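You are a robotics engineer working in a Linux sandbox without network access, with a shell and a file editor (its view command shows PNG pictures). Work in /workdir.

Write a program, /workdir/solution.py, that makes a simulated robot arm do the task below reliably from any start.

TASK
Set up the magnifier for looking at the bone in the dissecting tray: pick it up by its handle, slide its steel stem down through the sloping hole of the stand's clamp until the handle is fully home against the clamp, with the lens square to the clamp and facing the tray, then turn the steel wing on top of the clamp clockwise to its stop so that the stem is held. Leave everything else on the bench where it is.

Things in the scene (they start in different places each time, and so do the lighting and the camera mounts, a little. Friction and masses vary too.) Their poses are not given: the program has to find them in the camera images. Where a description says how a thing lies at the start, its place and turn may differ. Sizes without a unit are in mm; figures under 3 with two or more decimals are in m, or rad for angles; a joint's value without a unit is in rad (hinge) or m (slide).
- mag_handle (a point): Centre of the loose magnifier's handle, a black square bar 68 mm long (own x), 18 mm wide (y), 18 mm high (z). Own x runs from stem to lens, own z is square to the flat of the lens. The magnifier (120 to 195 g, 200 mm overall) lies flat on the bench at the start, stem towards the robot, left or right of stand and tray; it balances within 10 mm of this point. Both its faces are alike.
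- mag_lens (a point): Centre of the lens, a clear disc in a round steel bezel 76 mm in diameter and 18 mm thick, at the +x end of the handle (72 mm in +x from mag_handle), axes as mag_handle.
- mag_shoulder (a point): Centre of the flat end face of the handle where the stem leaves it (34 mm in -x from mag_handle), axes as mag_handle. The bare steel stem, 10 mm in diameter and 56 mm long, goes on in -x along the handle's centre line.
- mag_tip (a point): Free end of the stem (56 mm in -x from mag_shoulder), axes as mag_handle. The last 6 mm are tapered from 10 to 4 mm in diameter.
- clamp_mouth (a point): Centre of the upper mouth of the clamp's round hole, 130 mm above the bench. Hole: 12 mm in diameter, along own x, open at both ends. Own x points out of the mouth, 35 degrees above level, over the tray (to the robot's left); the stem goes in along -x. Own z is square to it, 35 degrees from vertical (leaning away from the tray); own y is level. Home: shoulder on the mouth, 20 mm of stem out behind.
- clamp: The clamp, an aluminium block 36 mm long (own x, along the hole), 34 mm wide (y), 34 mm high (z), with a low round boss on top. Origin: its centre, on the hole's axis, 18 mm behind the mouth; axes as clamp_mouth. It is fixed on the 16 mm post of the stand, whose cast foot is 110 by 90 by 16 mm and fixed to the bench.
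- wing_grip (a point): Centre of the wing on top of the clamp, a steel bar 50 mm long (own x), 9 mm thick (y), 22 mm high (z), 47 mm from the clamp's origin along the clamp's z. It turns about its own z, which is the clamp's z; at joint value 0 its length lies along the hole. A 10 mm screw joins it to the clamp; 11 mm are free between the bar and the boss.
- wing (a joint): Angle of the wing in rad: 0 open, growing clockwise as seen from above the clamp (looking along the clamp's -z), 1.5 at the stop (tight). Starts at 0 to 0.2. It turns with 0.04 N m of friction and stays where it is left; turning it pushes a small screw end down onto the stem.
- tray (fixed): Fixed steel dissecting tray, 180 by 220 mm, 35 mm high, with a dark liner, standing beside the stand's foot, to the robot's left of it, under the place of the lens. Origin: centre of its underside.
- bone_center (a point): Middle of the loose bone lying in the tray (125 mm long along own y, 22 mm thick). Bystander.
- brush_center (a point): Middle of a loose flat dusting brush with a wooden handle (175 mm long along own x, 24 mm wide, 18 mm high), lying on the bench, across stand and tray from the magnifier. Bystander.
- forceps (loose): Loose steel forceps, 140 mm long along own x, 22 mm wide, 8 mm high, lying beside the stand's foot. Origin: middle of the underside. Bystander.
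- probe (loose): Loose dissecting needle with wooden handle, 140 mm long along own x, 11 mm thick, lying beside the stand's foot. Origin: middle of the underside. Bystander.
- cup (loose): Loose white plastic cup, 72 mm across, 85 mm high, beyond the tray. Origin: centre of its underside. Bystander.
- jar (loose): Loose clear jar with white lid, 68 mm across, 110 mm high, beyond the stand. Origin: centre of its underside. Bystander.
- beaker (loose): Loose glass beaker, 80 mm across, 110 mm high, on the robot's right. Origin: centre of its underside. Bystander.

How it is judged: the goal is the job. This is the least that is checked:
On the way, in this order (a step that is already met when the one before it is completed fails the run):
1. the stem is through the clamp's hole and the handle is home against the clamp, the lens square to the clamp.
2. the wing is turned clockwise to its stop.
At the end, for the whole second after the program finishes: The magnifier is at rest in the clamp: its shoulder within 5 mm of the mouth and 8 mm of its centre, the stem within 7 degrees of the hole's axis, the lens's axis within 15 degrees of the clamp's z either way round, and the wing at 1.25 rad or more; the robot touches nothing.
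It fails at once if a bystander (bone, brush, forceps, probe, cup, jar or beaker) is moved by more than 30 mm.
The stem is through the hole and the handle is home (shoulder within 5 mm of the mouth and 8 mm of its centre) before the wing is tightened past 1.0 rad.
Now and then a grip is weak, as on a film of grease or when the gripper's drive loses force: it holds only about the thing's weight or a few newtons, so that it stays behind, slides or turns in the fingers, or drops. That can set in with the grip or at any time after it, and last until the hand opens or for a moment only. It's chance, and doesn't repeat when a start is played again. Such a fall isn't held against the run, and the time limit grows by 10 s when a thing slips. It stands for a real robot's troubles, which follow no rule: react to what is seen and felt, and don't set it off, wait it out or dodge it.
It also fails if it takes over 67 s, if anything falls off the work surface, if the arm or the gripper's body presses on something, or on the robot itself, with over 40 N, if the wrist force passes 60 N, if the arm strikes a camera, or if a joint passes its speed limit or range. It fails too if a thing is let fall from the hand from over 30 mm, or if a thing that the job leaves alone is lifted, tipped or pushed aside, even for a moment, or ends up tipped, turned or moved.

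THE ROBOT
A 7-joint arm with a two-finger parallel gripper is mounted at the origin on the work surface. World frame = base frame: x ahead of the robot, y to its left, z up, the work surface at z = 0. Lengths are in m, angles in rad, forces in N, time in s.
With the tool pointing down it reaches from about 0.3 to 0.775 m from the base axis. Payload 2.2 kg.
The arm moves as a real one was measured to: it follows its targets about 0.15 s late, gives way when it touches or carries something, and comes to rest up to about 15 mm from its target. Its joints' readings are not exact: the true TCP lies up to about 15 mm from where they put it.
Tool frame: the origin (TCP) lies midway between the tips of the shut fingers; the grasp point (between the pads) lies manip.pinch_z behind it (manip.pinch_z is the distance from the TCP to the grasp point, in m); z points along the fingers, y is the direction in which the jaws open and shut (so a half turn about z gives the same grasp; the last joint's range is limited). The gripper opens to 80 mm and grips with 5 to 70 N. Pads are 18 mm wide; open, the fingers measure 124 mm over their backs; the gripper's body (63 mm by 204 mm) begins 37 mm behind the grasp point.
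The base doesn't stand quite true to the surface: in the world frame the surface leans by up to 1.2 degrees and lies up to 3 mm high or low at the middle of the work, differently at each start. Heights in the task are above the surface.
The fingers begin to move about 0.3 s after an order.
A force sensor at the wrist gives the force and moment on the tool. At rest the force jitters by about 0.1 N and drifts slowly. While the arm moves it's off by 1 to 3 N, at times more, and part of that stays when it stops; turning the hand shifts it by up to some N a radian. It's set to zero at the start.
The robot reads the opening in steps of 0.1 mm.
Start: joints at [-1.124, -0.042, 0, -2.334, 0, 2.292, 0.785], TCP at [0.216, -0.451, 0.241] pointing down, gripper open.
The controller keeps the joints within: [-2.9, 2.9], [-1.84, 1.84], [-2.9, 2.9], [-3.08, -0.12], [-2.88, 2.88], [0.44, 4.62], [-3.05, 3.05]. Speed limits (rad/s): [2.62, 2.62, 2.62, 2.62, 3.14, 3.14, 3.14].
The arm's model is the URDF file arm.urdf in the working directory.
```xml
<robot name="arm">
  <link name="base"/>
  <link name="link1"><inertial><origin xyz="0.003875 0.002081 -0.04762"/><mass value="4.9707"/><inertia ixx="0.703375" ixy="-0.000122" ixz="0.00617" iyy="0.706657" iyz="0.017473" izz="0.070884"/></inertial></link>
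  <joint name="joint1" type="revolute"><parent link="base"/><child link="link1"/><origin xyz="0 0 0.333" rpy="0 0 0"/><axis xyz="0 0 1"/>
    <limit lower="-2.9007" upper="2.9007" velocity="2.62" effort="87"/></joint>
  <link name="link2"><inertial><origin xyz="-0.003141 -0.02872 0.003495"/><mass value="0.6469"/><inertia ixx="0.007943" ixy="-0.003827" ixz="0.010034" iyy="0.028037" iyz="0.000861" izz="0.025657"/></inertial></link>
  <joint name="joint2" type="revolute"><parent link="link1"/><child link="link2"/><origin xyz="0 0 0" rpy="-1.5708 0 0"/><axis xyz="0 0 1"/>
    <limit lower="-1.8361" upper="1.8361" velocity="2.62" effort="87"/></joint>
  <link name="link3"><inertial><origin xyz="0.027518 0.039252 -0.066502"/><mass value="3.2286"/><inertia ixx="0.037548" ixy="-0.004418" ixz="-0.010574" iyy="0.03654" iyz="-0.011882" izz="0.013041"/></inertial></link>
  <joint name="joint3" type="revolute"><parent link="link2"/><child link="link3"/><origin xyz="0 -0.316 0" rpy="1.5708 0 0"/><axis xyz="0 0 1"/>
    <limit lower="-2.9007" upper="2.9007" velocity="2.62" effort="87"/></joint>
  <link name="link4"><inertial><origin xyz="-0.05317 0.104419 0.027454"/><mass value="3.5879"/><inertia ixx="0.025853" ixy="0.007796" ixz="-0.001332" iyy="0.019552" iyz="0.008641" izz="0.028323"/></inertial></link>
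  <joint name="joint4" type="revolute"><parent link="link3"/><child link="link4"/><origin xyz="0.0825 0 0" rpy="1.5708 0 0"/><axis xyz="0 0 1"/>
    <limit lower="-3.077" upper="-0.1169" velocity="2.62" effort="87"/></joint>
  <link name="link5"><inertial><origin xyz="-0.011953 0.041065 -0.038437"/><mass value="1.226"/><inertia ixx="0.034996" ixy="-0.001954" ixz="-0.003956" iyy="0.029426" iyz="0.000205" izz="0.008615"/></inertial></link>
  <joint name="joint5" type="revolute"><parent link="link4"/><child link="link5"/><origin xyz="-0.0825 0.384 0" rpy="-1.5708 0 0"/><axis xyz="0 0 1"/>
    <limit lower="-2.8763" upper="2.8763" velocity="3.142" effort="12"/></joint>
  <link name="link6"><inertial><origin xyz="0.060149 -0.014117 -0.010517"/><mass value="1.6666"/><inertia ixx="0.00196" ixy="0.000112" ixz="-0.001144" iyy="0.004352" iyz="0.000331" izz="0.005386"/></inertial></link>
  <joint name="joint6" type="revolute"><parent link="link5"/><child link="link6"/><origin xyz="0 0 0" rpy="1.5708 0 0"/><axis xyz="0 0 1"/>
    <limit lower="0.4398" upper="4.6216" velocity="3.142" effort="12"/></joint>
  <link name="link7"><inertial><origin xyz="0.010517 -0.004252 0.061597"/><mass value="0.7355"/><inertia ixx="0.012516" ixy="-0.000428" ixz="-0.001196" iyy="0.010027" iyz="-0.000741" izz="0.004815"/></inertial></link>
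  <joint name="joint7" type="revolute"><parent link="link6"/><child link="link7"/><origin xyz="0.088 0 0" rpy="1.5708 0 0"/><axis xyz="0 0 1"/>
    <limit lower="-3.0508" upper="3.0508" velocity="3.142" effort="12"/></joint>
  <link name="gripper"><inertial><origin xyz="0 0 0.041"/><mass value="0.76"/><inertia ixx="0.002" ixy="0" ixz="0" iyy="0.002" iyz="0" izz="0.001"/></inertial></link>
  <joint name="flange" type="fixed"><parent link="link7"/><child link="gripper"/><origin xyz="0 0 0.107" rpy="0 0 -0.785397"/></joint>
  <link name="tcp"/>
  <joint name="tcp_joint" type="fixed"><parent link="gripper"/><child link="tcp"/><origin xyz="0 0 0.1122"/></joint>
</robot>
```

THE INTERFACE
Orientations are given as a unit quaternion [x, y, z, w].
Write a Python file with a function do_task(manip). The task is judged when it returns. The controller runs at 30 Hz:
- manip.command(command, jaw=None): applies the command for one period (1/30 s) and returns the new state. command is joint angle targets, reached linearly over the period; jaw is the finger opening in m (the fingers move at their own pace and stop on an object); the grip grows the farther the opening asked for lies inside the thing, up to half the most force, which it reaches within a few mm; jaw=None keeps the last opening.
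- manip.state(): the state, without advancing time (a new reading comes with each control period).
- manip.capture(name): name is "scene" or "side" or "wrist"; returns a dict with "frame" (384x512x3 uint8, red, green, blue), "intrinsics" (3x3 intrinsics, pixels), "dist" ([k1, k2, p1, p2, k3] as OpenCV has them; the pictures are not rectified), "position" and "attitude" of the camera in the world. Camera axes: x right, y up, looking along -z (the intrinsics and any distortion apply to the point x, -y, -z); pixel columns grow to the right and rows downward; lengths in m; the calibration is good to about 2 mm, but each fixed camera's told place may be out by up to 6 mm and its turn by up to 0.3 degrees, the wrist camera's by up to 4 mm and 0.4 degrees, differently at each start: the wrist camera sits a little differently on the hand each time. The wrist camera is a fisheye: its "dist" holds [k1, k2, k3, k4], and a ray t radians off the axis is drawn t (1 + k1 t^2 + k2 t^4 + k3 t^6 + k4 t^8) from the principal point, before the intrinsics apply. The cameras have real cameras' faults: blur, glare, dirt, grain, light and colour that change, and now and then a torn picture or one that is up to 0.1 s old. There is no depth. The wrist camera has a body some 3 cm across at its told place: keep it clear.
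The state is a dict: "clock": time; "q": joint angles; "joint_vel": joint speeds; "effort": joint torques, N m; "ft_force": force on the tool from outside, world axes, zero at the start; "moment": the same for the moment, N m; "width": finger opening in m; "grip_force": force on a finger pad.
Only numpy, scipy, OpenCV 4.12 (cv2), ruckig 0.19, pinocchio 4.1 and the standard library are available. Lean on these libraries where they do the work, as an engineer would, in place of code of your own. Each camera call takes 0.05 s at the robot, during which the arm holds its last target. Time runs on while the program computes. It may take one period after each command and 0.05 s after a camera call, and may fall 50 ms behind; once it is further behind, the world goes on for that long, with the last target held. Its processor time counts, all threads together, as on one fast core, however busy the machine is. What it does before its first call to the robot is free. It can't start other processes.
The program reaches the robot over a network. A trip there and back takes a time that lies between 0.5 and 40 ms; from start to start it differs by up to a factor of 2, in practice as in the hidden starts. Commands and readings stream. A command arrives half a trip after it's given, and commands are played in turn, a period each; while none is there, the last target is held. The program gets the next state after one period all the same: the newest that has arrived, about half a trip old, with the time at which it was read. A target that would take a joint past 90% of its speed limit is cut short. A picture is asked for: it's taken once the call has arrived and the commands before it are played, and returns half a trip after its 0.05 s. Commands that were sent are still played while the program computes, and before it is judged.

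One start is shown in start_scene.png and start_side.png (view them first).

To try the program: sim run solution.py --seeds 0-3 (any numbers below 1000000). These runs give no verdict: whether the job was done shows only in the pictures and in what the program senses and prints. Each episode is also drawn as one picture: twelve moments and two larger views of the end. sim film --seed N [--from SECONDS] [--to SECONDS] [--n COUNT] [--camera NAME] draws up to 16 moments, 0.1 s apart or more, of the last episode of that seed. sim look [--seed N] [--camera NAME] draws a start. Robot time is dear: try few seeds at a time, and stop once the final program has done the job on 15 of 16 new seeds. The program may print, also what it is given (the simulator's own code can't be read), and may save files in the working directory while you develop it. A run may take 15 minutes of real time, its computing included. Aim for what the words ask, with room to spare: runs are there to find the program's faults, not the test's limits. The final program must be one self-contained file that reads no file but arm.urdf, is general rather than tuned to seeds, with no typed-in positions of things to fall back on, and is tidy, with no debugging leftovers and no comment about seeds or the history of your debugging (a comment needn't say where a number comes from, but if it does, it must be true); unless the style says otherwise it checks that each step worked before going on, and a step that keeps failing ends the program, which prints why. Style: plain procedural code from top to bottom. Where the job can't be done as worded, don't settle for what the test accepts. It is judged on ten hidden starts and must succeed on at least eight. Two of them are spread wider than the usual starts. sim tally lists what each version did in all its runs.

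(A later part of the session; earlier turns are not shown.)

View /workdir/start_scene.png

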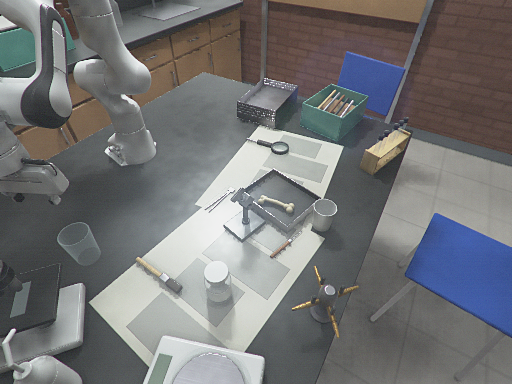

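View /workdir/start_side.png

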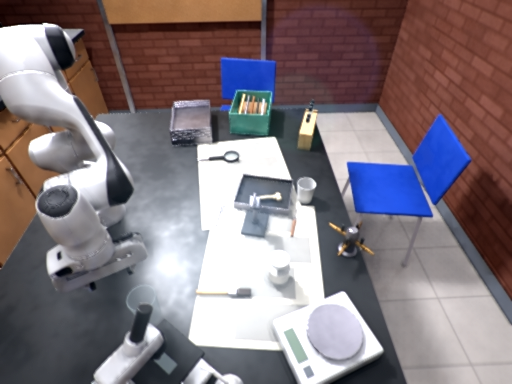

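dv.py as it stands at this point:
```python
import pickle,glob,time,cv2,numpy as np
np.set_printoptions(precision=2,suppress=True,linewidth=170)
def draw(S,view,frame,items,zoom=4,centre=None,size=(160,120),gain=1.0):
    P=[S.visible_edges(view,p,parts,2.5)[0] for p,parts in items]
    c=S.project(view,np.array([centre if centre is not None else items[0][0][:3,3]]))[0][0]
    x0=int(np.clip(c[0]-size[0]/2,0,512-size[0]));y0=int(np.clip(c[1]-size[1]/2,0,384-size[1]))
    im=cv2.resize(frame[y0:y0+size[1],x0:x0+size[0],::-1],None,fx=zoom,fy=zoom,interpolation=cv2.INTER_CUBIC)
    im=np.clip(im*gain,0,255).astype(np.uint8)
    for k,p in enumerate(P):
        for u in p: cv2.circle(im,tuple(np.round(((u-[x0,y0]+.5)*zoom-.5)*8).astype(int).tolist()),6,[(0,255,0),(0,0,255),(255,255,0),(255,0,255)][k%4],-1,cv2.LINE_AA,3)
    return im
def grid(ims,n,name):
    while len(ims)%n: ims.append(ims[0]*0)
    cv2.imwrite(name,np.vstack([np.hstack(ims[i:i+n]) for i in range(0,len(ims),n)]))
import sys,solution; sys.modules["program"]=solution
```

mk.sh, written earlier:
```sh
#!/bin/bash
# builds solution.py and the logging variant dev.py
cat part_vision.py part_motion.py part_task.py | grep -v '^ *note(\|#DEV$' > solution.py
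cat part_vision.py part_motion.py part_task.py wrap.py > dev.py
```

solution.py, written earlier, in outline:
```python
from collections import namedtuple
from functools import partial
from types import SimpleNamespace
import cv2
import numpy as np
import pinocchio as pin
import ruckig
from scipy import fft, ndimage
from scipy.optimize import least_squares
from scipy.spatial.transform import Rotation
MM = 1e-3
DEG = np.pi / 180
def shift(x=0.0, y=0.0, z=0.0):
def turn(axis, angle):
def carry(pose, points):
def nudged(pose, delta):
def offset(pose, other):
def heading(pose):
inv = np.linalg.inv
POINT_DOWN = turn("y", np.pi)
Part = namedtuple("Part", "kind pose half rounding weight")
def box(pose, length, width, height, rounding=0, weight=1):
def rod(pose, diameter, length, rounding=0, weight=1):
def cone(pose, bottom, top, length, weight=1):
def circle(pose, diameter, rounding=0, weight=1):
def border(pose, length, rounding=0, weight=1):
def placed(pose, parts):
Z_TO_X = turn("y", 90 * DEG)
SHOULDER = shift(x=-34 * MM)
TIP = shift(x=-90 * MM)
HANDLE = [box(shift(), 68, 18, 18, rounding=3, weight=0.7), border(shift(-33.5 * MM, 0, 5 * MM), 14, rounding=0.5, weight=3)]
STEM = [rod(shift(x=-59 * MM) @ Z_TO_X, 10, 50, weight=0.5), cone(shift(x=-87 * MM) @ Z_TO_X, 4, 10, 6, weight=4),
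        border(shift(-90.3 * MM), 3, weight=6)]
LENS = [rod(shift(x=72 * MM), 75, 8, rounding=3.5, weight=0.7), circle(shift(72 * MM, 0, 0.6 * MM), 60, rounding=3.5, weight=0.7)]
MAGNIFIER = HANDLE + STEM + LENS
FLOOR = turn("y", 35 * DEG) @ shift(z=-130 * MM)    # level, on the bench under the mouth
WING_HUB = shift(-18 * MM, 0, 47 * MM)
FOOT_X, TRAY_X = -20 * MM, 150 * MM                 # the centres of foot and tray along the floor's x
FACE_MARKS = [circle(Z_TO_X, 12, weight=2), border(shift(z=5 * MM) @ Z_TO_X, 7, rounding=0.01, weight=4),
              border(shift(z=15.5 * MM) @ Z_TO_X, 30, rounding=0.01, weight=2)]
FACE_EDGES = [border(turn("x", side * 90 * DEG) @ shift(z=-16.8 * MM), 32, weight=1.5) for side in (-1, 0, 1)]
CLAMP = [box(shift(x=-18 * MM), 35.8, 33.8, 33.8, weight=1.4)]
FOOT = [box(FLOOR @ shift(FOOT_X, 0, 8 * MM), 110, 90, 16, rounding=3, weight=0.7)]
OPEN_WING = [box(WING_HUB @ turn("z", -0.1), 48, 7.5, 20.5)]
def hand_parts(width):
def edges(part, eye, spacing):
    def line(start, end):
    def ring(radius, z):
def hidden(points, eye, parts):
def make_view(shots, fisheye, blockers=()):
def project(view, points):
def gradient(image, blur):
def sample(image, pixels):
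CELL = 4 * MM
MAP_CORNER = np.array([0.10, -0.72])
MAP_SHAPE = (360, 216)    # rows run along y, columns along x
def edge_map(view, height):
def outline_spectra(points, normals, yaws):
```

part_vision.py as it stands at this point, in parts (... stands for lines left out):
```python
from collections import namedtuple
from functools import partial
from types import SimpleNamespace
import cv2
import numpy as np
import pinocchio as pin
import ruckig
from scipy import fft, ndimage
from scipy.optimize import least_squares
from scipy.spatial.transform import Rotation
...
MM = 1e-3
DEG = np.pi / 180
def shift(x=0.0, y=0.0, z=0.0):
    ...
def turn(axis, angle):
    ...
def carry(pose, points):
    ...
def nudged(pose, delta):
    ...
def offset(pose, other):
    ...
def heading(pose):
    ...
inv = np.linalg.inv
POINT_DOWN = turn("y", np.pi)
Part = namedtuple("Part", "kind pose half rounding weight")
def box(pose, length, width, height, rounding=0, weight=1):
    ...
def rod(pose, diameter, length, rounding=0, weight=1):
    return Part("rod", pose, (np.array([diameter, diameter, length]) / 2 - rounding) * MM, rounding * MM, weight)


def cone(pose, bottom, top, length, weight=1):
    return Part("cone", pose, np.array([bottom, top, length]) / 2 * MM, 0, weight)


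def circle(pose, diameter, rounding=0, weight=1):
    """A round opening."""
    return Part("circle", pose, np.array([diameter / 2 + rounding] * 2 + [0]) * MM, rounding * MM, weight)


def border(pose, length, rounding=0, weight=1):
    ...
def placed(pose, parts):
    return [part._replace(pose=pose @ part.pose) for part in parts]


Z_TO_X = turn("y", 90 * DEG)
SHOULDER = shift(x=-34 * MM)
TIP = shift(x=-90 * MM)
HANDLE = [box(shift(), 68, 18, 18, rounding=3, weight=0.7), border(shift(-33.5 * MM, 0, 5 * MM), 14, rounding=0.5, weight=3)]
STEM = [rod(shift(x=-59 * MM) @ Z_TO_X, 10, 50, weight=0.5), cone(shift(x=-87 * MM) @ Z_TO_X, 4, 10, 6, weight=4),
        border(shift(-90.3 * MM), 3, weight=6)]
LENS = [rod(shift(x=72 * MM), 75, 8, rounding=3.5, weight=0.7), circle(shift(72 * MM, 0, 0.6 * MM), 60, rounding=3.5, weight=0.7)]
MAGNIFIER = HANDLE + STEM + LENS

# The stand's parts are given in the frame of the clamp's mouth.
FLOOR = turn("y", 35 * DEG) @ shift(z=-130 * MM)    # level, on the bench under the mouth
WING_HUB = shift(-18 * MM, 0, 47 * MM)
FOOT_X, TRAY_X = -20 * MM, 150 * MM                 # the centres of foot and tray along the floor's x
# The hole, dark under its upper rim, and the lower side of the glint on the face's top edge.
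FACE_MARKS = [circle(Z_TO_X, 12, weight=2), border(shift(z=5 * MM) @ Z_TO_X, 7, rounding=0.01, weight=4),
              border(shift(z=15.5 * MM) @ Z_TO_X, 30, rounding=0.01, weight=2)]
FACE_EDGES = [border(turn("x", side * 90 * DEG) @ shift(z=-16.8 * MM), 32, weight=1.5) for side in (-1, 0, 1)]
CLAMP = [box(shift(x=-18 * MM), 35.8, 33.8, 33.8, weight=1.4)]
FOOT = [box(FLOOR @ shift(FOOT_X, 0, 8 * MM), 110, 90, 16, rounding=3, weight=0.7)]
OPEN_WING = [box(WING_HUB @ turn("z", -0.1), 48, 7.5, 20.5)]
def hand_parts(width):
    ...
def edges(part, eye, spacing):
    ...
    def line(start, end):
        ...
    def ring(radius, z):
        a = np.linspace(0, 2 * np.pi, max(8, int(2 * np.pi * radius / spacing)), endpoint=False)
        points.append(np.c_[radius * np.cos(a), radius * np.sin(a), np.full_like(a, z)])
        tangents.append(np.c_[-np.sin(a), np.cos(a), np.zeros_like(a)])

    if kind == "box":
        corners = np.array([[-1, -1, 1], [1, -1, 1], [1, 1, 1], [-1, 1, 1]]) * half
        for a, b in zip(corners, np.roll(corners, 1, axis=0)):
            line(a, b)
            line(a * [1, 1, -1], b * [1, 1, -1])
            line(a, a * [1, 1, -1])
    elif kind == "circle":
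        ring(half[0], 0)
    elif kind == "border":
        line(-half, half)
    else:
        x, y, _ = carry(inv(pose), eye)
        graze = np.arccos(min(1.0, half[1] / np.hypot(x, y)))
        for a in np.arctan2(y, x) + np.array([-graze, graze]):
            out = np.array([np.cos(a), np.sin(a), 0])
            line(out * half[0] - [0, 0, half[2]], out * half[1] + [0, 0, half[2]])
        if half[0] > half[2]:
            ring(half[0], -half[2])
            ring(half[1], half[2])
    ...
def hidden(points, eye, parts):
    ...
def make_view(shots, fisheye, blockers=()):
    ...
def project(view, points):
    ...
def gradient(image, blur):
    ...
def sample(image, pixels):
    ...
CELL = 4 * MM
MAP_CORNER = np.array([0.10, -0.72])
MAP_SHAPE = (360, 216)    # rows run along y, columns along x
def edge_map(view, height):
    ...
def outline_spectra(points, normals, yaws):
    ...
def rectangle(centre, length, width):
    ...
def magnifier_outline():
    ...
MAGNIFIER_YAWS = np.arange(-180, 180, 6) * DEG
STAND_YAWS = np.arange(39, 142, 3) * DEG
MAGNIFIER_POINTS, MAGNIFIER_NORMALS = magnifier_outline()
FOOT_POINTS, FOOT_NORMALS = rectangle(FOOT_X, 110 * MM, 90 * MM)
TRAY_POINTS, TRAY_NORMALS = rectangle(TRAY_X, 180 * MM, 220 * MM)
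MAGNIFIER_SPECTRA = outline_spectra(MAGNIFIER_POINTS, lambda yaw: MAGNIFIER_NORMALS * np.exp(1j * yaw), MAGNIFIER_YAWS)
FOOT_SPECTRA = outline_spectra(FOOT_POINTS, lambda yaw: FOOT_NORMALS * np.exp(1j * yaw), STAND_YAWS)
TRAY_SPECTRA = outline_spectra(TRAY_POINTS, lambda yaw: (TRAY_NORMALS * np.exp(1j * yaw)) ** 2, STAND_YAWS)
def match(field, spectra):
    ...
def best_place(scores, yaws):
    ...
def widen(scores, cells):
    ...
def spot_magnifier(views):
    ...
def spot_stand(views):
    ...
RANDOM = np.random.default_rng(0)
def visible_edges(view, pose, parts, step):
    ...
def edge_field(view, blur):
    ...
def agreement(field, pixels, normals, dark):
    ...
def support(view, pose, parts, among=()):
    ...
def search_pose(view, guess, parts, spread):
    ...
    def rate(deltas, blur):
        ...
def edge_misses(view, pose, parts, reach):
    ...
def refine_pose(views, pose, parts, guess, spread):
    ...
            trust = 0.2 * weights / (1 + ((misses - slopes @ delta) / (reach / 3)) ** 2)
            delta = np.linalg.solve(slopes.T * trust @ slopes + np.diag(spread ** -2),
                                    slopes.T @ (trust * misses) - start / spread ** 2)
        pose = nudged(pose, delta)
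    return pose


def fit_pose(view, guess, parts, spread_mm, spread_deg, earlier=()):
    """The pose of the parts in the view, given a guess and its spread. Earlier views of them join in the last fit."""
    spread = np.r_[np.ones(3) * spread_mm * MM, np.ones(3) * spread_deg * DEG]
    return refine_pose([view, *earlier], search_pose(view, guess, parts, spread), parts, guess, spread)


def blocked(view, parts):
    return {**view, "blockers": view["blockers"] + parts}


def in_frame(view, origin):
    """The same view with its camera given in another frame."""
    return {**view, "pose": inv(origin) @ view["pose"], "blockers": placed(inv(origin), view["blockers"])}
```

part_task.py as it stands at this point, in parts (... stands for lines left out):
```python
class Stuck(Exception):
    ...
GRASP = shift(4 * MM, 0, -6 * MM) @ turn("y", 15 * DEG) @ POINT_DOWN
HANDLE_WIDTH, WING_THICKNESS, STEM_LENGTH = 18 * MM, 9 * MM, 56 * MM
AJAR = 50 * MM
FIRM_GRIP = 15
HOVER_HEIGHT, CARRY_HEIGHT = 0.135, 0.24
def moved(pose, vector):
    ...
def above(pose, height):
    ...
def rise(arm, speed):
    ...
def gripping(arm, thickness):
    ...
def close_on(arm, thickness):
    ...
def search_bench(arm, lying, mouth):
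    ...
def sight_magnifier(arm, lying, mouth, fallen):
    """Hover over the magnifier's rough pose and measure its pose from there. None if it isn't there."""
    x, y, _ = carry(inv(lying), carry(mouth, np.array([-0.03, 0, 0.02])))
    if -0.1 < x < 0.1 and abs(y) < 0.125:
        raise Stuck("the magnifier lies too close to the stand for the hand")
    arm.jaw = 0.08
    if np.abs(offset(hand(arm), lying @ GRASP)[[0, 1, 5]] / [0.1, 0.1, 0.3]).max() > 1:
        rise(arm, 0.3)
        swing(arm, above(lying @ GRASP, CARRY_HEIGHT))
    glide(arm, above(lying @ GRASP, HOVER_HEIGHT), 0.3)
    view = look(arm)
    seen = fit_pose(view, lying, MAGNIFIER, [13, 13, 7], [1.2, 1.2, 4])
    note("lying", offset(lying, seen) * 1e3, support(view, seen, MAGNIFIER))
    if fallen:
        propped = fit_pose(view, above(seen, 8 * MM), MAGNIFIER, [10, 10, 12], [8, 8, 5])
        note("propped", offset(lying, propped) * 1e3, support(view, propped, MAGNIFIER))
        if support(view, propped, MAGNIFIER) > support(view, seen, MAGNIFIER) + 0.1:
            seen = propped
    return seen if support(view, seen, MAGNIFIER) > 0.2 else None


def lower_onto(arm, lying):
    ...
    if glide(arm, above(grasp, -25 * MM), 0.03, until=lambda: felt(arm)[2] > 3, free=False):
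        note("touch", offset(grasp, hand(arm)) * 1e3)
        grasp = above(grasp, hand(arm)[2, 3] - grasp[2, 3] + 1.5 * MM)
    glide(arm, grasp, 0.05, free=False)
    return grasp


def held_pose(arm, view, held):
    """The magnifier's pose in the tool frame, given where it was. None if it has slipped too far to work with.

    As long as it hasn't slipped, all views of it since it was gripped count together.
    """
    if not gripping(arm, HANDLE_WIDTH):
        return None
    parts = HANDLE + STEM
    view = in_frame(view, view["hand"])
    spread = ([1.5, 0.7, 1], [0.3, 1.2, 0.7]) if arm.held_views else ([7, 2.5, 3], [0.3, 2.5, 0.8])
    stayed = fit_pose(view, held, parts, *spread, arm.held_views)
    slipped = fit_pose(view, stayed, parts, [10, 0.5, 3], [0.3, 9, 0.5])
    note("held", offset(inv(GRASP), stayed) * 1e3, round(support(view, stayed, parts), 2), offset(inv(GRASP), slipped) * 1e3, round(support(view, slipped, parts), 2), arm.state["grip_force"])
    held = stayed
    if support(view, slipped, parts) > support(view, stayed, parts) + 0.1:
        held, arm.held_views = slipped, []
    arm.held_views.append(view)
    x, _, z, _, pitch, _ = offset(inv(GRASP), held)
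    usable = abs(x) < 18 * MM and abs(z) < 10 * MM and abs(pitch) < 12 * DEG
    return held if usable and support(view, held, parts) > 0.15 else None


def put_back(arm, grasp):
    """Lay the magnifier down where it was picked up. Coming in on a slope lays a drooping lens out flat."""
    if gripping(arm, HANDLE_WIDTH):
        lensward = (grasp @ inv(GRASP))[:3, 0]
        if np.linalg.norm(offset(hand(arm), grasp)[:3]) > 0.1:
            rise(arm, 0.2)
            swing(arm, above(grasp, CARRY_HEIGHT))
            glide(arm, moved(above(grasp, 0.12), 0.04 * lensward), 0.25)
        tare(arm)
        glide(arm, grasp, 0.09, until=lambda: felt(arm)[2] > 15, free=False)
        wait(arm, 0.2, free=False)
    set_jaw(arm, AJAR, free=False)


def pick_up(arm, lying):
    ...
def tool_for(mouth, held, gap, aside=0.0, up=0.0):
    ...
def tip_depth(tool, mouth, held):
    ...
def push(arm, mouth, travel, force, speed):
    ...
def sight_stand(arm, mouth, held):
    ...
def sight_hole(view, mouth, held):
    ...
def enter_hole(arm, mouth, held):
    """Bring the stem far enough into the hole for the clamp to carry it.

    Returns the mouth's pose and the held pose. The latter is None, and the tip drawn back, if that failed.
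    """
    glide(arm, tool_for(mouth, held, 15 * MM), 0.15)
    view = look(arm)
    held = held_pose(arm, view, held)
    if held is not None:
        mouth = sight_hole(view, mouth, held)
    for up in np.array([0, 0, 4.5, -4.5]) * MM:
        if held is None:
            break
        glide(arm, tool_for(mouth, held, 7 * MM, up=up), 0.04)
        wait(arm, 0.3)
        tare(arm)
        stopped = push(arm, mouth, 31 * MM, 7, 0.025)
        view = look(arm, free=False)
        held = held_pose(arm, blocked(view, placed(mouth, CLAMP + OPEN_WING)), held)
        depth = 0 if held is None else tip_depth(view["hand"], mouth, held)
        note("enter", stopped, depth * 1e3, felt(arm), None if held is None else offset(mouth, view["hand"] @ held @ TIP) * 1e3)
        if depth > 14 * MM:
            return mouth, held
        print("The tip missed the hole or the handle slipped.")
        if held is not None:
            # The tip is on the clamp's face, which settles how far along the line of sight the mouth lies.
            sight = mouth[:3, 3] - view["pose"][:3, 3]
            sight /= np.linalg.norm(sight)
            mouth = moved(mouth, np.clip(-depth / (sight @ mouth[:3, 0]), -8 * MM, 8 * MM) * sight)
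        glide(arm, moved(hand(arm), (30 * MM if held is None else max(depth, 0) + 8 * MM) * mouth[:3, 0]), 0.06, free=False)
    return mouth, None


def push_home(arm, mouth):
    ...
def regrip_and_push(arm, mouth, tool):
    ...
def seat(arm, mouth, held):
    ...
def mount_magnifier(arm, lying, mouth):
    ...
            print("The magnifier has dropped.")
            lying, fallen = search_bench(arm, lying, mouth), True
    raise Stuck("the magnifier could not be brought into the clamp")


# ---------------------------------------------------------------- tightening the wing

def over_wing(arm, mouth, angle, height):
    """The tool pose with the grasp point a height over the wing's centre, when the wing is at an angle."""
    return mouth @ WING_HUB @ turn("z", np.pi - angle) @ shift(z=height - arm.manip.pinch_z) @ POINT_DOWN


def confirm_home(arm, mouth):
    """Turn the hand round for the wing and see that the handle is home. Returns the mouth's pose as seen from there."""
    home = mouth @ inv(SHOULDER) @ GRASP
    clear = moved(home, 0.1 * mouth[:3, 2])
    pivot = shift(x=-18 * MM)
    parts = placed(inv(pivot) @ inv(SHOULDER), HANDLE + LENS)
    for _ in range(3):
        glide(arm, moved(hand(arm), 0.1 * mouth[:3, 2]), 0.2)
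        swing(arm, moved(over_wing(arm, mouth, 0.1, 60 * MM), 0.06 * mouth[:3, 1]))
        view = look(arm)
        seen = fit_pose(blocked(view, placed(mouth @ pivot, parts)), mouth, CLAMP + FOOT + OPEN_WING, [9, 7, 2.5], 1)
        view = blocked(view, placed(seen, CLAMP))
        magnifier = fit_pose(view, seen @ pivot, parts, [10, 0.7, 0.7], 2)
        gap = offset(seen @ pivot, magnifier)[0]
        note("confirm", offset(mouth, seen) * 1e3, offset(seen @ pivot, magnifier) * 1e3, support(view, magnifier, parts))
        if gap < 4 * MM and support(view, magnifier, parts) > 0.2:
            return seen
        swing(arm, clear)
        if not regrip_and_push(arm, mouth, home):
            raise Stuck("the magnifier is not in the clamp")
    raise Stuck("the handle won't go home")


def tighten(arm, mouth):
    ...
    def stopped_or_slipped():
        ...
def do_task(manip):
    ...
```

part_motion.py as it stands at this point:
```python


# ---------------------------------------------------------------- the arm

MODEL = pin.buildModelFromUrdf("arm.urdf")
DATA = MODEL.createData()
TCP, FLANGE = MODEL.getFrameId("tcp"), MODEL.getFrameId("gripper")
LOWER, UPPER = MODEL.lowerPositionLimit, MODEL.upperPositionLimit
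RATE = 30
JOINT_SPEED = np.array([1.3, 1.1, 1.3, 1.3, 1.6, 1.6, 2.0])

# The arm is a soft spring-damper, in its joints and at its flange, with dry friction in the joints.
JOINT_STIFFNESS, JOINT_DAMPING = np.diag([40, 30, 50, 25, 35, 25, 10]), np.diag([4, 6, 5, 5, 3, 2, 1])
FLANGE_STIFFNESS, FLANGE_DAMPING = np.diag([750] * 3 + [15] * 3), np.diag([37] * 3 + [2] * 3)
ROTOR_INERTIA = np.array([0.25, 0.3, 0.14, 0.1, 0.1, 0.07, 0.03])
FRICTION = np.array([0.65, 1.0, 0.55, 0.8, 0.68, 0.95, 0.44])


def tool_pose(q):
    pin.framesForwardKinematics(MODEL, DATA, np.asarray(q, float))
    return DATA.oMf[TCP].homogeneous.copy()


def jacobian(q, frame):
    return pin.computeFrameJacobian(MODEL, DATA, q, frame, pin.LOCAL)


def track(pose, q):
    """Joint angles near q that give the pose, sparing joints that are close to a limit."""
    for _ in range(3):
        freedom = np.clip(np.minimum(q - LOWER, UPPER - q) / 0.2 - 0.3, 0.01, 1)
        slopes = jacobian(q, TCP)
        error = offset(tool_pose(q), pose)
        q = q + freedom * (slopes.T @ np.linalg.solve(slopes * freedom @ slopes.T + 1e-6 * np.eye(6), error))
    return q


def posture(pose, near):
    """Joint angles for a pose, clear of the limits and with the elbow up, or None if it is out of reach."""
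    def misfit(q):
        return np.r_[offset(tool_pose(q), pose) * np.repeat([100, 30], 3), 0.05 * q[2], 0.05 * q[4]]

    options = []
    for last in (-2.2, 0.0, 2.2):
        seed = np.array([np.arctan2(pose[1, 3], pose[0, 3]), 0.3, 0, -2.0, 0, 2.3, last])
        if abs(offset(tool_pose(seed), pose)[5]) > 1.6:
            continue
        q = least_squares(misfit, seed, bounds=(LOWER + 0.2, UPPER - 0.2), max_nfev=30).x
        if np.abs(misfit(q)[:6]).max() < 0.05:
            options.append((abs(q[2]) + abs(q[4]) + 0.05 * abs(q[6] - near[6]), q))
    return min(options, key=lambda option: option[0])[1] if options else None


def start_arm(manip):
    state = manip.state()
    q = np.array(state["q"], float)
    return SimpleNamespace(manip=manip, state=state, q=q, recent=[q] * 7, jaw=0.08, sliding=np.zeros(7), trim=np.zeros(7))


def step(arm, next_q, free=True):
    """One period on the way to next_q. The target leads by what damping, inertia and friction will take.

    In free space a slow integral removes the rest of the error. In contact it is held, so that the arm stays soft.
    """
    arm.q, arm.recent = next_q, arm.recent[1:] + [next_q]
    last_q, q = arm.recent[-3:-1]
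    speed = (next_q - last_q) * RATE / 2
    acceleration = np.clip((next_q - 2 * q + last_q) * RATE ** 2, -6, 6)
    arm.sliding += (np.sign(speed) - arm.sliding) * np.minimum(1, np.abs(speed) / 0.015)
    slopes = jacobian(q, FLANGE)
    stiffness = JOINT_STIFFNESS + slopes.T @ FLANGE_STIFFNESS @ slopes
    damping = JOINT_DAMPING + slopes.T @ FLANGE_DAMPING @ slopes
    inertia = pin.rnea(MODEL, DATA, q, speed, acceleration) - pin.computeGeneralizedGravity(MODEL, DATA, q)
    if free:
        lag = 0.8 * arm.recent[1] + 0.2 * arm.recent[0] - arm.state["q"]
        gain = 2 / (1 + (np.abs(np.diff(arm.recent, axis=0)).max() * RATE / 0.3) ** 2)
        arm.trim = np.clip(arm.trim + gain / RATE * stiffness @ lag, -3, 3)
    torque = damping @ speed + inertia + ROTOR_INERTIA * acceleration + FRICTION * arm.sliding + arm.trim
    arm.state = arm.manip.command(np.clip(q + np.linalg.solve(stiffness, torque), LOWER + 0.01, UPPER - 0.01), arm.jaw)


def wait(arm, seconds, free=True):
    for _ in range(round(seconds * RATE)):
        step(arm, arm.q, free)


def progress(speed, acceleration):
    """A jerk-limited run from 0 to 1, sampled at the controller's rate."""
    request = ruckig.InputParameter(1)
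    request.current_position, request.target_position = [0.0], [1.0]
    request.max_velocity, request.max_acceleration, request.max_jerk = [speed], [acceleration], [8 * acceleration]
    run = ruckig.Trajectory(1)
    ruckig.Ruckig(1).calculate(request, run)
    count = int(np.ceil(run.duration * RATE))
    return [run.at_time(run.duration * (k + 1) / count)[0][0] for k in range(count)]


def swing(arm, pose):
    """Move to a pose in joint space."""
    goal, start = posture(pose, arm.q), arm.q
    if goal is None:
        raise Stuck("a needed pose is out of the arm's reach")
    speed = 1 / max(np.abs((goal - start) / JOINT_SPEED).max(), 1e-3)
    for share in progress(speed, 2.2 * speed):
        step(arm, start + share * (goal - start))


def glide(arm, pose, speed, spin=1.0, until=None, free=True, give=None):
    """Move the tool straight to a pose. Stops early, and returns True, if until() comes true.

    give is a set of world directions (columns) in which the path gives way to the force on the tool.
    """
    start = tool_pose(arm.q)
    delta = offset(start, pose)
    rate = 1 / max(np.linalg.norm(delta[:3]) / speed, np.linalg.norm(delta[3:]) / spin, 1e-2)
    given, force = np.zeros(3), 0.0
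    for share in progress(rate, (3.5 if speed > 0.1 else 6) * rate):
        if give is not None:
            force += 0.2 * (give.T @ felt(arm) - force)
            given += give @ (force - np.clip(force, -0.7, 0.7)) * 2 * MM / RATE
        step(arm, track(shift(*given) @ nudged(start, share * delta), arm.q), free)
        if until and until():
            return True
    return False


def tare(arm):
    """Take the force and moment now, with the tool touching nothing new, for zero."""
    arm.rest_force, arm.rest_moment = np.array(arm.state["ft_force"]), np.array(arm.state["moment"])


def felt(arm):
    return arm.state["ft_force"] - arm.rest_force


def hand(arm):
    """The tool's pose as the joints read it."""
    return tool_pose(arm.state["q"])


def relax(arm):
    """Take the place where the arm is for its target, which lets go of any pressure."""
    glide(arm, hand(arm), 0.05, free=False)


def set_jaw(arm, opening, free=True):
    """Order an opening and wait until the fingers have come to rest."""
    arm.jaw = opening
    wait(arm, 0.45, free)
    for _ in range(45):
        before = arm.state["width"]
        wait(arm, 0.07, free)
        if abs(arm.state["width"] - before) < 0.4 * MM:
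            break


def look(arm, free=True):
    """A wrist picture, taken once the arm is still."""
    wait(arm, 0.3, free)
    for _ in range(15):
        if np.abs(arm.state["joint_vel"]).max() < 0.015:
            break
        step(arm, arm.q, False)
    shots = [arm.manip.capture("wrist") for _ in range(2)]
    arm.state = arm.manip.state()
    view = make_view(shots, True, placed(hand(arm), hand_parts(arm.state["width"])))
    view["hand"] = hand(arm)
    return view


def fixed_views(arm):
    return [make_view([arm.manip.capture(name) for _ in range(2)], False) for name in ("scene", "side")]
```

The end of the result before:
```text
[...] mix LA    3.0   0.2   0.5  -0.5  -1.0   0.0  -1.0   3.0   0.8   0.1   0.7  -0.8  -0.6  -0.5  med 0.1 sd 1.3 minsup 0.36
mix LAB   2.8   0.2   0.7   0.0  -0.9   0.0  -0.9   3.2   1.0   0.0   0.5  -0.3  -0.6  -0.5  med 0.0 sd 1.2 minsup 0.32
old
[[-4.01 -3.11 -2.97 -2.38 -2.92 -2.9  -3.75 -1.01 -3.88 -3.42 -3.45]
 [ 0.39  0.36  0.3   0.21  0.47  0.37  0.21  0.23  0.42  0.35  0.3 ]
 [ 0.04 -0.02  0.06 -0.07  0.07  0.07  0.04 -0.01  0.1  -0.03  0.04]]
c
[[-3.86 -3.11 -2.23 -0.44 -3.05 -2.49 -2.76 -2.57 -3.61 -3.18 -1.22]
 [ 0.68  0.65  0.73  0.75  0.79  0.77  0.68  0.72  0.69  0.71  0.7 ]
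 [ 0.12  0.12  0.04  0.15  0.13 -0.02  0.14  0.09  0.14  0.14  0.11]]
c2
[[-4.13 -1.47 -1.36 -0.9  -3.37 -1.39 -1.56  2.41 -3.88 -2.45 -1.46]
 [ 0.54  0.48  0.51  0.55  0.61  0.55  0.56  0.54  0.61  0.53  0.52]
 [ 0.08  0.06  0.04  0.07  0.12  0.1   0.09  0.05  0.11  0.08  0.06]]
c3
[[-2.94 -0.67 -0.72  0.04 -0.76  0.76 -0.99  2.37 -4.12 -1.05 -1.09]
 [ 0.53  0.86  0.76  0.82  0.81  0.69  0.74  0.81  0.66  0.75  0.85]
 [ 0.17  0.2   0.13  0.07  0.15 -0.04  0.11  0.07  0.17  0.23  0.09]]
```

```bash
cd /workdir; python3 - <<'EOF'
s=open('part_vision.py').read()
a=s.index('STEM = [rod'); b=s.index('LENS = [')
s=s[:a]+'''STEM = [rod(shift(x=-59 * MM) @ Z_TO_X, 10, 50, weight=0.5), border(shift(-90.3 * MM), 3, weight=6),
        *[border(shift(-87 * MM, side * 3.5 * MM) @ turn("z", -side * 63.4 * DEG), 6.5, weight=4) for side in (-1, 1)]]
'''+s[b:]
s=s.replace("MAGNIFIER = HANDLE","BEZEL = [circle(shift(x=72 * MM), 74), circle(shift(72 * MM, 0, MM), 63)]    # the lens, bright or dark, in the air\nMAGNIFIER = HANDLE")
a=s.index('def cone('); b=s.index('def circle(')
s=s[:a]+s[b:]
s=s.replace("line(out * half[0] - [0, 0, half[2]], out * half[1] + [0, 0, half[2]])","line(out * half[0] - [0, 0, half[2]], out * half[0] + [0, 0, half[2]])").replace("half[1] / np.hypot","half[0] / np.hypot").replace("ring(half[1], half[2])","ring(half[0], half[2])")
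a=s.index('def fit_pose'); b=s.index('def blocked')
s=s[:a]+'''def fit_pose(view, guess, parts, spread_mm, spread_deg, earlier=()):
    """The pose of the parts in the view, given a guess and its spread.

    Earlier views in which the parts stand in the same place before the camera count as well.
    """
    spread = np.r_[np.ones(3) * spread_mm * MM, np.ones(3) * spread_deg * DEG]
    views = [view, *earlier]
    pooled = {**view, **{blur: sum(edge_field(v, blur) for v in views) / len(views) for blur in (2.5, 1.6, 1.0)}}
    return refine_pose(views, search_pose(pooled, guess, parts, spread), parts, guess, spread)


'''+s[b:]
open('part_vision.py','w').write(s)

s=open('part_task.py').read()
a=s.index('def held_pose'); b=s.index('def put_back')
s=s[:a]+'''def held_pose(arm, view, held, tip_in_view=True):
    """The magnifier's pose in the tool frame, given where it was. None if it has slipped too far to work with.

    As long as it hasn't slipped, all views of it count together, which tells its outline from passing glints.
    """
    if not gripping(arm, HANDLE_WIDTH):
        return None
    parts = HANDLE + STEM
    view = in_frame(view, view["hand"])
    if tip_in_view:
        held = fit_pose(view, held, parts, [7, 2.5, 3.5], [0.3, 2.5, 0.8], arm.held_views)
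        arm.held_views.append(view)
    slipped = fit_pose(view, held, parts, [10, 0.5, 3], [0.3, 9 if tip_in_view else 3, 0.5])
    note("held", offset(inv(GRASP), held) * 1e3, round(support(view, held, parts), 2), offset(inv(GRASP), slipped) * 1e3, round(support(view, slipped, parts), 2), arm.state["grip_force"])
    if support(view, slipped, parts) > support(view, held, parts) + 0.1:
        held, arm.held_views = slipped, [view]
    x, _, z, _, pitch, _ = offset(inv(GRASP), held)
    usable = abs(x) < 18 * MM and abs(z) < 12 * MM and abs(pitch) < 12 * DEG
    return held if usable and support(view, held, parts) > 0.12 else None


'''+s[b:]
s=s.replace("placed(mouth, CLAMP + OPEN_WING)), held)","placed(mouth, CLAMP + OPEN_WING)), held, tip_in_view=False)")
a=s.index('    pivot = shift'); b=s.index('        swing(arm, clear)')
s=s[:a]+'''    for _ in range(3):
        glide(arm, moved(hand(arm), 0.1 * mouth[:3, 2]), 0.2)
        swing(arm, moved(over_wing(arm, mouth, 0.1, 60 * MM), 0.06 * mouth[:3, 1]))
        view = look(arm)
        past_handle = blocked(view, placed(mouth @ inv(SHOULDER), HANDLE))
        seen = fit_pose(past_handle, mouth, CLAMP + FOOT + OPEN_WING, [9, 7, 2.5], 1)
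        at_home = seen @ DROOP @ inv(SHOULDER)
        magnifier = fit_pose(view, at_home, BEZEL, [10, 2, 1.5], 1)
        note("confirm", offset(mouth, seen) * 1e3, offset(at_home, magnifier) * 1e3, support(view, magnifier, BEZEL))
        if offset(at_home, magnifier)[0] < 3 * MM and support(view, magnifier, BEZEL) > 0.3:
            return seen
'''+s[b:]
s=s.replace('''def over_wing(''','''DROOP = shift(x=-18 * MM) @ turn("y", 2.5 * DEG) @ shift(x=18 * MM)    # how the stem lies in the hole's play


def over_wing(''')
open('part_task.py','w').write(s)

s=open('part_motion.py').read()
a=s.index('def track'); b=s.index('def start_arm')
s=s[:a]+'''def track(pose, q):
    """The joint angles nearest to q that give a pose close to q's."""
    for _ in range(3):
        slopes = jacobian(q, TCP)
        q = q + slopes.T @ np.linalg.solve(slopes @ slopes.T + 1e-6 * np.eye(6), offset(tool_pose(q), pose))
    return q


def solve(pose, seed, margin):
    """Joint angles near seed that give a pose and stay a margin inside the limits. None if there are none."""
    def misfit(q):
        return np.r_[offset(pose, tool_pose(q)) * weights, 0.03 * (q - seed)]

    def slopes(q):
        turned = np.kron(np.eye(2), pose[:3, :3].T @ tool_pose(q)[:3, :3])
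        return np.vstack([turned @ jacobian(q, TCP) * weights[:, None], 0.03 * np.eye(7)])

    weights = np.repeat([30.0, 10.0], 3)
    low, high = LOWER + margin, UPPER - margin
    q = least_squares(misfit, np.clip(seed, low + 0.01, high - 0.01), slopes, (low, high), max_nfev=60).x
    return q if np.abs(misfit(q)[:6]).max() < 0.05 else None


def posture(pose, near):
    """Joint angles for a pose with the elbow up and the arm twisted least. None if it is out of reach."""
    seed = np.array([np.arctan2(pose[1, 3], pose[0, 3]), 0.3, 0, -2.0, 0, 2.3, 0])
    last = heading(inv(tool_pose(seed)) @ pose)
    seeds = [np.r_[seed[:6], angle] for angle in last + 2 * np.pi * np.arange(-1, 2) if abs(angle) < 4]
    options = [q for q in (solve(pose, seed, 0.22) for seed in seeds) if q is not None]
    return min(options, key=lambda q: abs(q[2]) + abs(q[4]) + 0.05 * abs(q[6] - near[6]), default=None)


'''+s[b:]
s=s.replace('''def swing(arm, pose):
    """Move to a pose in joint space."""
    goal, start = posture(pose, arm.q), arm.q
''','''def swing(arm, pose, onward=None):
    """Move to a pose in joint space, in a posture that also suits an onward pose."""
    start, goal = arm.q, posture(pose if onward is None else onward, arm.q)
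    if goal is not None and onward is not None:
        goal = solve(pose, goal, 0.06)
''')
s=s.replace('''    start = tool_pose(arm.q)
    delta = offset(start, pose)
    rate = 1 / max(np.linalg.norm(delta[:3]) / speed, np.linalg.norm(delta[3:]) / spin, 1e-2)
''','''    start, first_q, last_q = tool_pose(arm.q), arm.q, solve(pose, arm.q, 0.06)
    if last_q is None:
        raise Stuck("a needed pose is out of the arm's reach")
    delta = offset(start, pose)
    rate = 1 / max(np.linalg.norm(delta[:3]) / speed, np.linalg.norm(delta[3:]) / spin,
                   *np.abs(last_q - first_q) / JOINT_SPEED, 1e-2)
''').replace("nudged(start, share * delta), arm.q), free)","nudged(start, share * delta), first_q + share * (last_q - first_q)), free)")
open('part_motion.py','w').write(s)
s=open('part_task.py').read()
s=s.replace("swing(arm, above(lying @ GRASP, CARRY_HEIGHT))","swing(arm, above(lying @ GRASP, CARRY_HEIGHT), lying @ GRASP)").replace("swing(arm, above(grasp, CARRY_HEIGHT))","swing(arm, above(grasp, CARRY_HEIGHT), grasp)")
open('part_task.py','w').write(s)
EOF
./mk.sh
cat > sweep.py <<'EOF'
import sys
from dv import *
import solution as S
from solution import *
def run(seed):
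    r=np.random.default_rng(seed); Q=[]
    def st(arm,q,free=True): arm.q=q; arm.state={'q':q,'ft_force':np.zeros(3)}; Q.append(q)
    S.step=st
    q0=np.array([-1.124,-0.042,0,-2.334,0,2.292,0.785]); arm=SimpleNamespace(q=q0,state={'q':q0},manip=SimpleNamespace(pinch_z=.0088))
    ly=shift(r.uniform(.37,.62),r.choice([-1,1])*r.uniform(.15,.46),.009)@turn('z',r.uniform(-1,1)*(3.14 if ALL else 1.0))
    m=shift(r.uniform(.41,.66),r.uniform(-.27,.06))@turn('z',r.uniform(58,105)*DEG)@inv(FLOOR); h=inv(GRASP)@turn('y',r.normal()*.06)
    pert=lambda p,a,b:nudged(p,np.r_[r.uniform(-a,a,3),r.uniform(-.03,.03,2),r.uniform(-b,b)])
    errs=[];minz=[];tag='';tc=[]
    def g(p,v,**k): t=time.process_time(); glide(arm,p,v,**k); errs.append(np.abs(offset(tool_pose(arm.q),p)).max())
    def sw(*a):
        n=len(Q); swing(arm,*a); minz.append(min(tool_pose(q)[2,3] for q in Q[n:]))
    try:
        tag='top'; sw(above(ly@GRASP,.24),ly@GRASP); tag='hover'; g(above(ly@GRASP,.135),.3); ly=pert(ly,.02,.12); tag='grasp'; g(above(ly@GRASP,.014),.2); g(above(ly@GRASP,-.025),.03); tag='lift'; g(above(ly@GRASP,.07),.12); g(above(ly@GRASP,.24),.25)
        tag='A'; sw(tool_for(m,h,.06,.1,.07)); m=pert(m,.015,.08); tag='B'; g(tool_for(m,h,.015),.15); g(tool_for(m,h,-.08),.035); tag='up'; g(moved(tool_for(m,h,-.056),.1*m[:3,2]),.2)
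        tag='W'; n=len(Q); sw(moved(over_wing(arm,m,.1,.06),.06*m[:3,1])); wz=min(offset(m,tool_pose(q))[2] for q in Q[n:]); g(over_wing(arm,m,.1,.035),.15); g(over_wing(arm,m,.1,.002),.12); tag='turn'; g(over_wing(arm,m,1.8,.002),.1,spin=.8); g(over_wing(arm,m,1.5,.06),.15)
    except Stuck: return f'FAIL {seed} {tag} {ly[:2,3]} {heading(ly):.2f} {m[:2,3]} {heading(m):.2f}'
    Q=np.array(Q); v=np.abs(np.diff(Q,axis=0))*30/np.array([2.62]*4+[3.14]*3); a=np.abs(np.diff(Q,2,axis=0)).max()*900
    return [max(errs)*1e3,v.max(),a,np.minimum(Q-LOWER,UPPER-Q).min(),*minz[:2],wz,len(Q)/30,np.abs(Q[:,2]).max(),Q[:,1].max(),seed]
ALL=len(sys.argv)>1
if __name__=='__main__':
    from multiprocessing import Pool
    R=Pool(4).map(run,range(400)); F=[r for r in R if isinstance(r,str)]; print(len(F)); print('\n'.join(F[:25])); X=np.array([r for r in R if not isinstance(r,str)])
    np.set_printoptions(precision=3); print('err vel acc margin z1 z2 wz T q3 q2'); print(np.percentile(X,[0,2,50,98,100],axis=0)); print(X[np.argsort(X[:,5])[:3]],X[np.argsort(X[:,2])[-3:]])
EOF
time OMP_NUM_THREADS=1 python3 sweep.py; OMP_NUM_THREADS=1 python3 ev.py | cut -c1-220
```

```text
14
FAIL 10 top [ 0.61 -0.41] -0.70 [ 0.54 -0.23] 1.58
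FAIL 38 turn [ 0.49 -0.37] 0.31 [ 0.64 -0.26] 1.76
FAIL 92 W [0.52 0.24] -0.35 [0.42 0.02] 1.02
FAIL 139 W [0.49 0.19] -0.73 [ 0.65 -0.25] 1.64
FAIL 174 top [ 0.6  -0.44] -0.18 [ 0.44 -0.09] 1.81
FAIL 176 top [0.6  0.44] 0.74 [ 0.62 -0.15] 1.68
FAIL 179 top [ 0.6  -0.45] -0.74 [ 0.59 -0.22] 1.28
FAIL 218 lift [0.62 0.4 ] 0.37 [ 0.45 -0.18] 1.18
FAIL 220 grasp [0.61 0.43] 0.79 [ 0.49 -0.02] 1.49
FAIL 316 top [ 0.62 -0.45] 0.03 [ 0.44 -0.01] 1.33
FAIL 317 top [0.6  0.46] 0.62 [ 0.45 -0.16] 1.10
FAIL 330 top [ 0.62 -0.41] -0.45 [ 0.62 -0.2 ] 1.16
FAIL 360 top [0.6  0.43] 0.26 [ 0.52 -0.18] 1.33
FAIL 389 W [0.37 0.29] 0.34 [0.42 0.04] 1.11
err vel acc margin z1 z2 wz T q3 q2
[[  0.      0.627   4.414  -0.059   0.216   0.214   0.018  20.533   0.103   0.463   0.   ]
 [  0.      0.629   4.429   0.06    0.225   0.224   0.093  20.69    0.114   0.512   7.7  ]
 [  0.      0.635   4.543   0.444   0.241   0.244   0.094  22.717   0.197   0.808 199.5  ]
 [  0.      0.637   4.637   0.743   0.241   0.262   0.095  23.977   1.123   1.281 391.3  ]
 [  0.434   1.209  99.772   0.743   0.241   0.263   0.095  24.233   1.851   1.485 399.   ]]
[[  0.      0.633   4.588   0.06    0.241   0.214   0.018  21.4     1.409   1.012 345.   ]
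 [  0.      0.632   4.538   0.06    0.225   0.22    0.094  21.1     0.782   0.876  48.   ]
 [  0.      0.636   4.488   0.195   0.216   0.221   0.094  20.933   0.817   1.083 238.   ]] [[  0.      0.637   8.879   0.06    0.241   0.244   0.094  23.767   0.862   1.485 268.   ]
 [  0.434   0.714  71.712   0.342   0.241   0.255   0.094  22.633   0.279   1.315 101.   ]
 [  0.      1.209  99.772   0.264   0.241   0.235   0.094  22.6     1.851   1.191  13.   ]]
9947 ly0.47 [[12.0, 2.0, -0.0], [13.2, 1.0, -8.3], [13.2, 0.3, -8.3], [13.1, 0.1, -7.3]] [0.45, 0.74, 0.52] B-A [ 3.28  1.93 -0.96] miss A [2.59 1.98] B [0.66 2.93] home -56.1 []
7661 ly0.52 [[-0.8, 0.5, -0.0], [1.1, 0.5, 14.1], [1.4, 0.0, 29.4], [1.3, -1.1, 43.4]] [0.62, 0.69, 0.49] B-A [-0.62  3.67 -0.02] miss A [3.18 0.31] B [-0.5   0.33] home -56.7 []
8006 ly0.37 [[0.0, -3.1, -0.0], [-2.2, 0.1, 40.5], [-2.2, 0.5, 41.3], [-2.1, 0.5, 42.5]] [0.55, 0.63, 0.51] B-A [1.01 3.04 0.62] miss A [3.61 1.66] B [0.56 1.04] home -57.3 []
6939 ly0.51 [[-1.0, -2.5, -0.0], [-4.4, -3.9, -0.7], [-4.6, -4.0, -0.3], [-4.6, -3.9, -2.1]] [0.73, 0.6, 0.38] B-A [0.37 2.17 0.13] miss A [-10.04  -3.74] B [-12.21  -3.88] home -4.3 []
6544 ly0.43 [[0.8, -3.5, -0.0], [1.0, -1.9, 6.1], [0.6, 0.6, 22.5], [0.6, 1.3, 24.8]] [0.51, 0.37, 0.29] B-A [ 3.27  0.9  -0.33] miss A [1.39 0.28] B [0.49 0.61] home -57.3 []
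5830 ly0.41 [[4.0, -7.4, -0.0], [0.9, -5.6, 32.7], [1.0, -5.2, 32.2], [1.1, -4.8, 28.8]] [0.69, 0.53, 0.5] B-A [1.95 2.55 0.04] miss A [ 2.54 -0.63] B [-0.01 -0.66] home -57.6 []
1210 ly0.49 [[2.3, 1.4, -0.0], [0.3, -1.4, -27.9], [0.1, -2.0, -25.5], [0.1, -2.2, -23.3]] [0.5, 0.56, 0.4] B-A [2.25 1.31 0.79] miss A [1.3  0.73] B [-0.01 -0.06] home -57.6 []
7807 ly0.31 [[-0.0, -1.1, -0.0], [-2.2, 1.3, 29.8], [-2.1, 2.2, 26.0], [-2.1, 3.0, 18.4]] [0.69, 0.7, 0.53] B-A [1.14 3.87 1.93] miss A [4.22 1.2 ] B [ 0.35 -0.72] home -58.2 []
3595 ly0.32 [[7.3, 1.5, -0.0], [2.4, 0.7, 12.6], [2.2, -0.1, 21.3], [2.2, -0.5, 29.0]] [0.53, 0.54, 0.45] B-A [-0.78  1.76  0.32] miss A [2.7  3.81] B [0.94 3.49] home -56.7 []
9783 ly0.34 [[2.3, -1.6, -0.0], [-3.3, 4.2, 99.3], [-3.0, 3.3, 125.3], [-3.0, 2.7, 135.5]] [0.58, 0.5, 0.45] B-A [3.   0.97 0.18] miss A [1.5  1.86] B [0.52 1.68] home -25.3 []
3621 ly0.43 [[-0.4, -6.0, -0.0], [2.4, -3.3, 126.6], [-0.2, -3.6, 65.6], [-0.1, -1.1, 31.8]] [0.63, 0.56, 0.49] B-A [2.71 1.56 0.27] miss A [1.97 0.15] B [ 0.41 -0.12] home -57.3 []
4265 ly0.45 [[-0.6, -3.9, -0.0], [-6.6, -1.6, 6.5], [-6.6, 0.1, -4.5], [-6.6, 1.0, -16.4]] [0.64, 0.59, 0.46] B-A [-1.02  3.47  0.84] miss A [3.71 1.27] B [0.24 0.43] home -57.1 []
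6086 ly0.43 [[-0.4, 0.6, -0.0], [-1.3, -0.6, -41.8], [-1.5, 2.1, -2.0], [-1.4, 2.0, 7.2]] [0.47, 0.62, 0.51] B-A [1.68 2.91 0.54] miss A [2.37 0.32] B [-0.54 -0.23] home -57.6 []
2509 ly0.36 [[-0.4, -0.1, -0.0], [-4.4, -1.4, -18.5], [-4.5, -0.4, -29.1], [-4.5, 0.5, -37.4]] [0.67, 0.55, 0.39] B-A [ 2.19  0.52 -0.89] miss A [ 0.92 -1.38] B [ 0.4 -0.5] home -58.0 []
6486 ly0.44 [[-0.6, -3.1, -0.0], [-4.7, -2.4, -10.8], [-4.7, -1.1, -22.4], [-4.7, -0.3, -29.2]] [0.73, 0.54, 0.37] B-A [2.58 2.01 0.23] miss A [ 2.27 -0.1 ] B [ 0.25 -0.33] home -57.0 []

real	0m18.258s
user	1m1.382s
sys	0m0.452s
```

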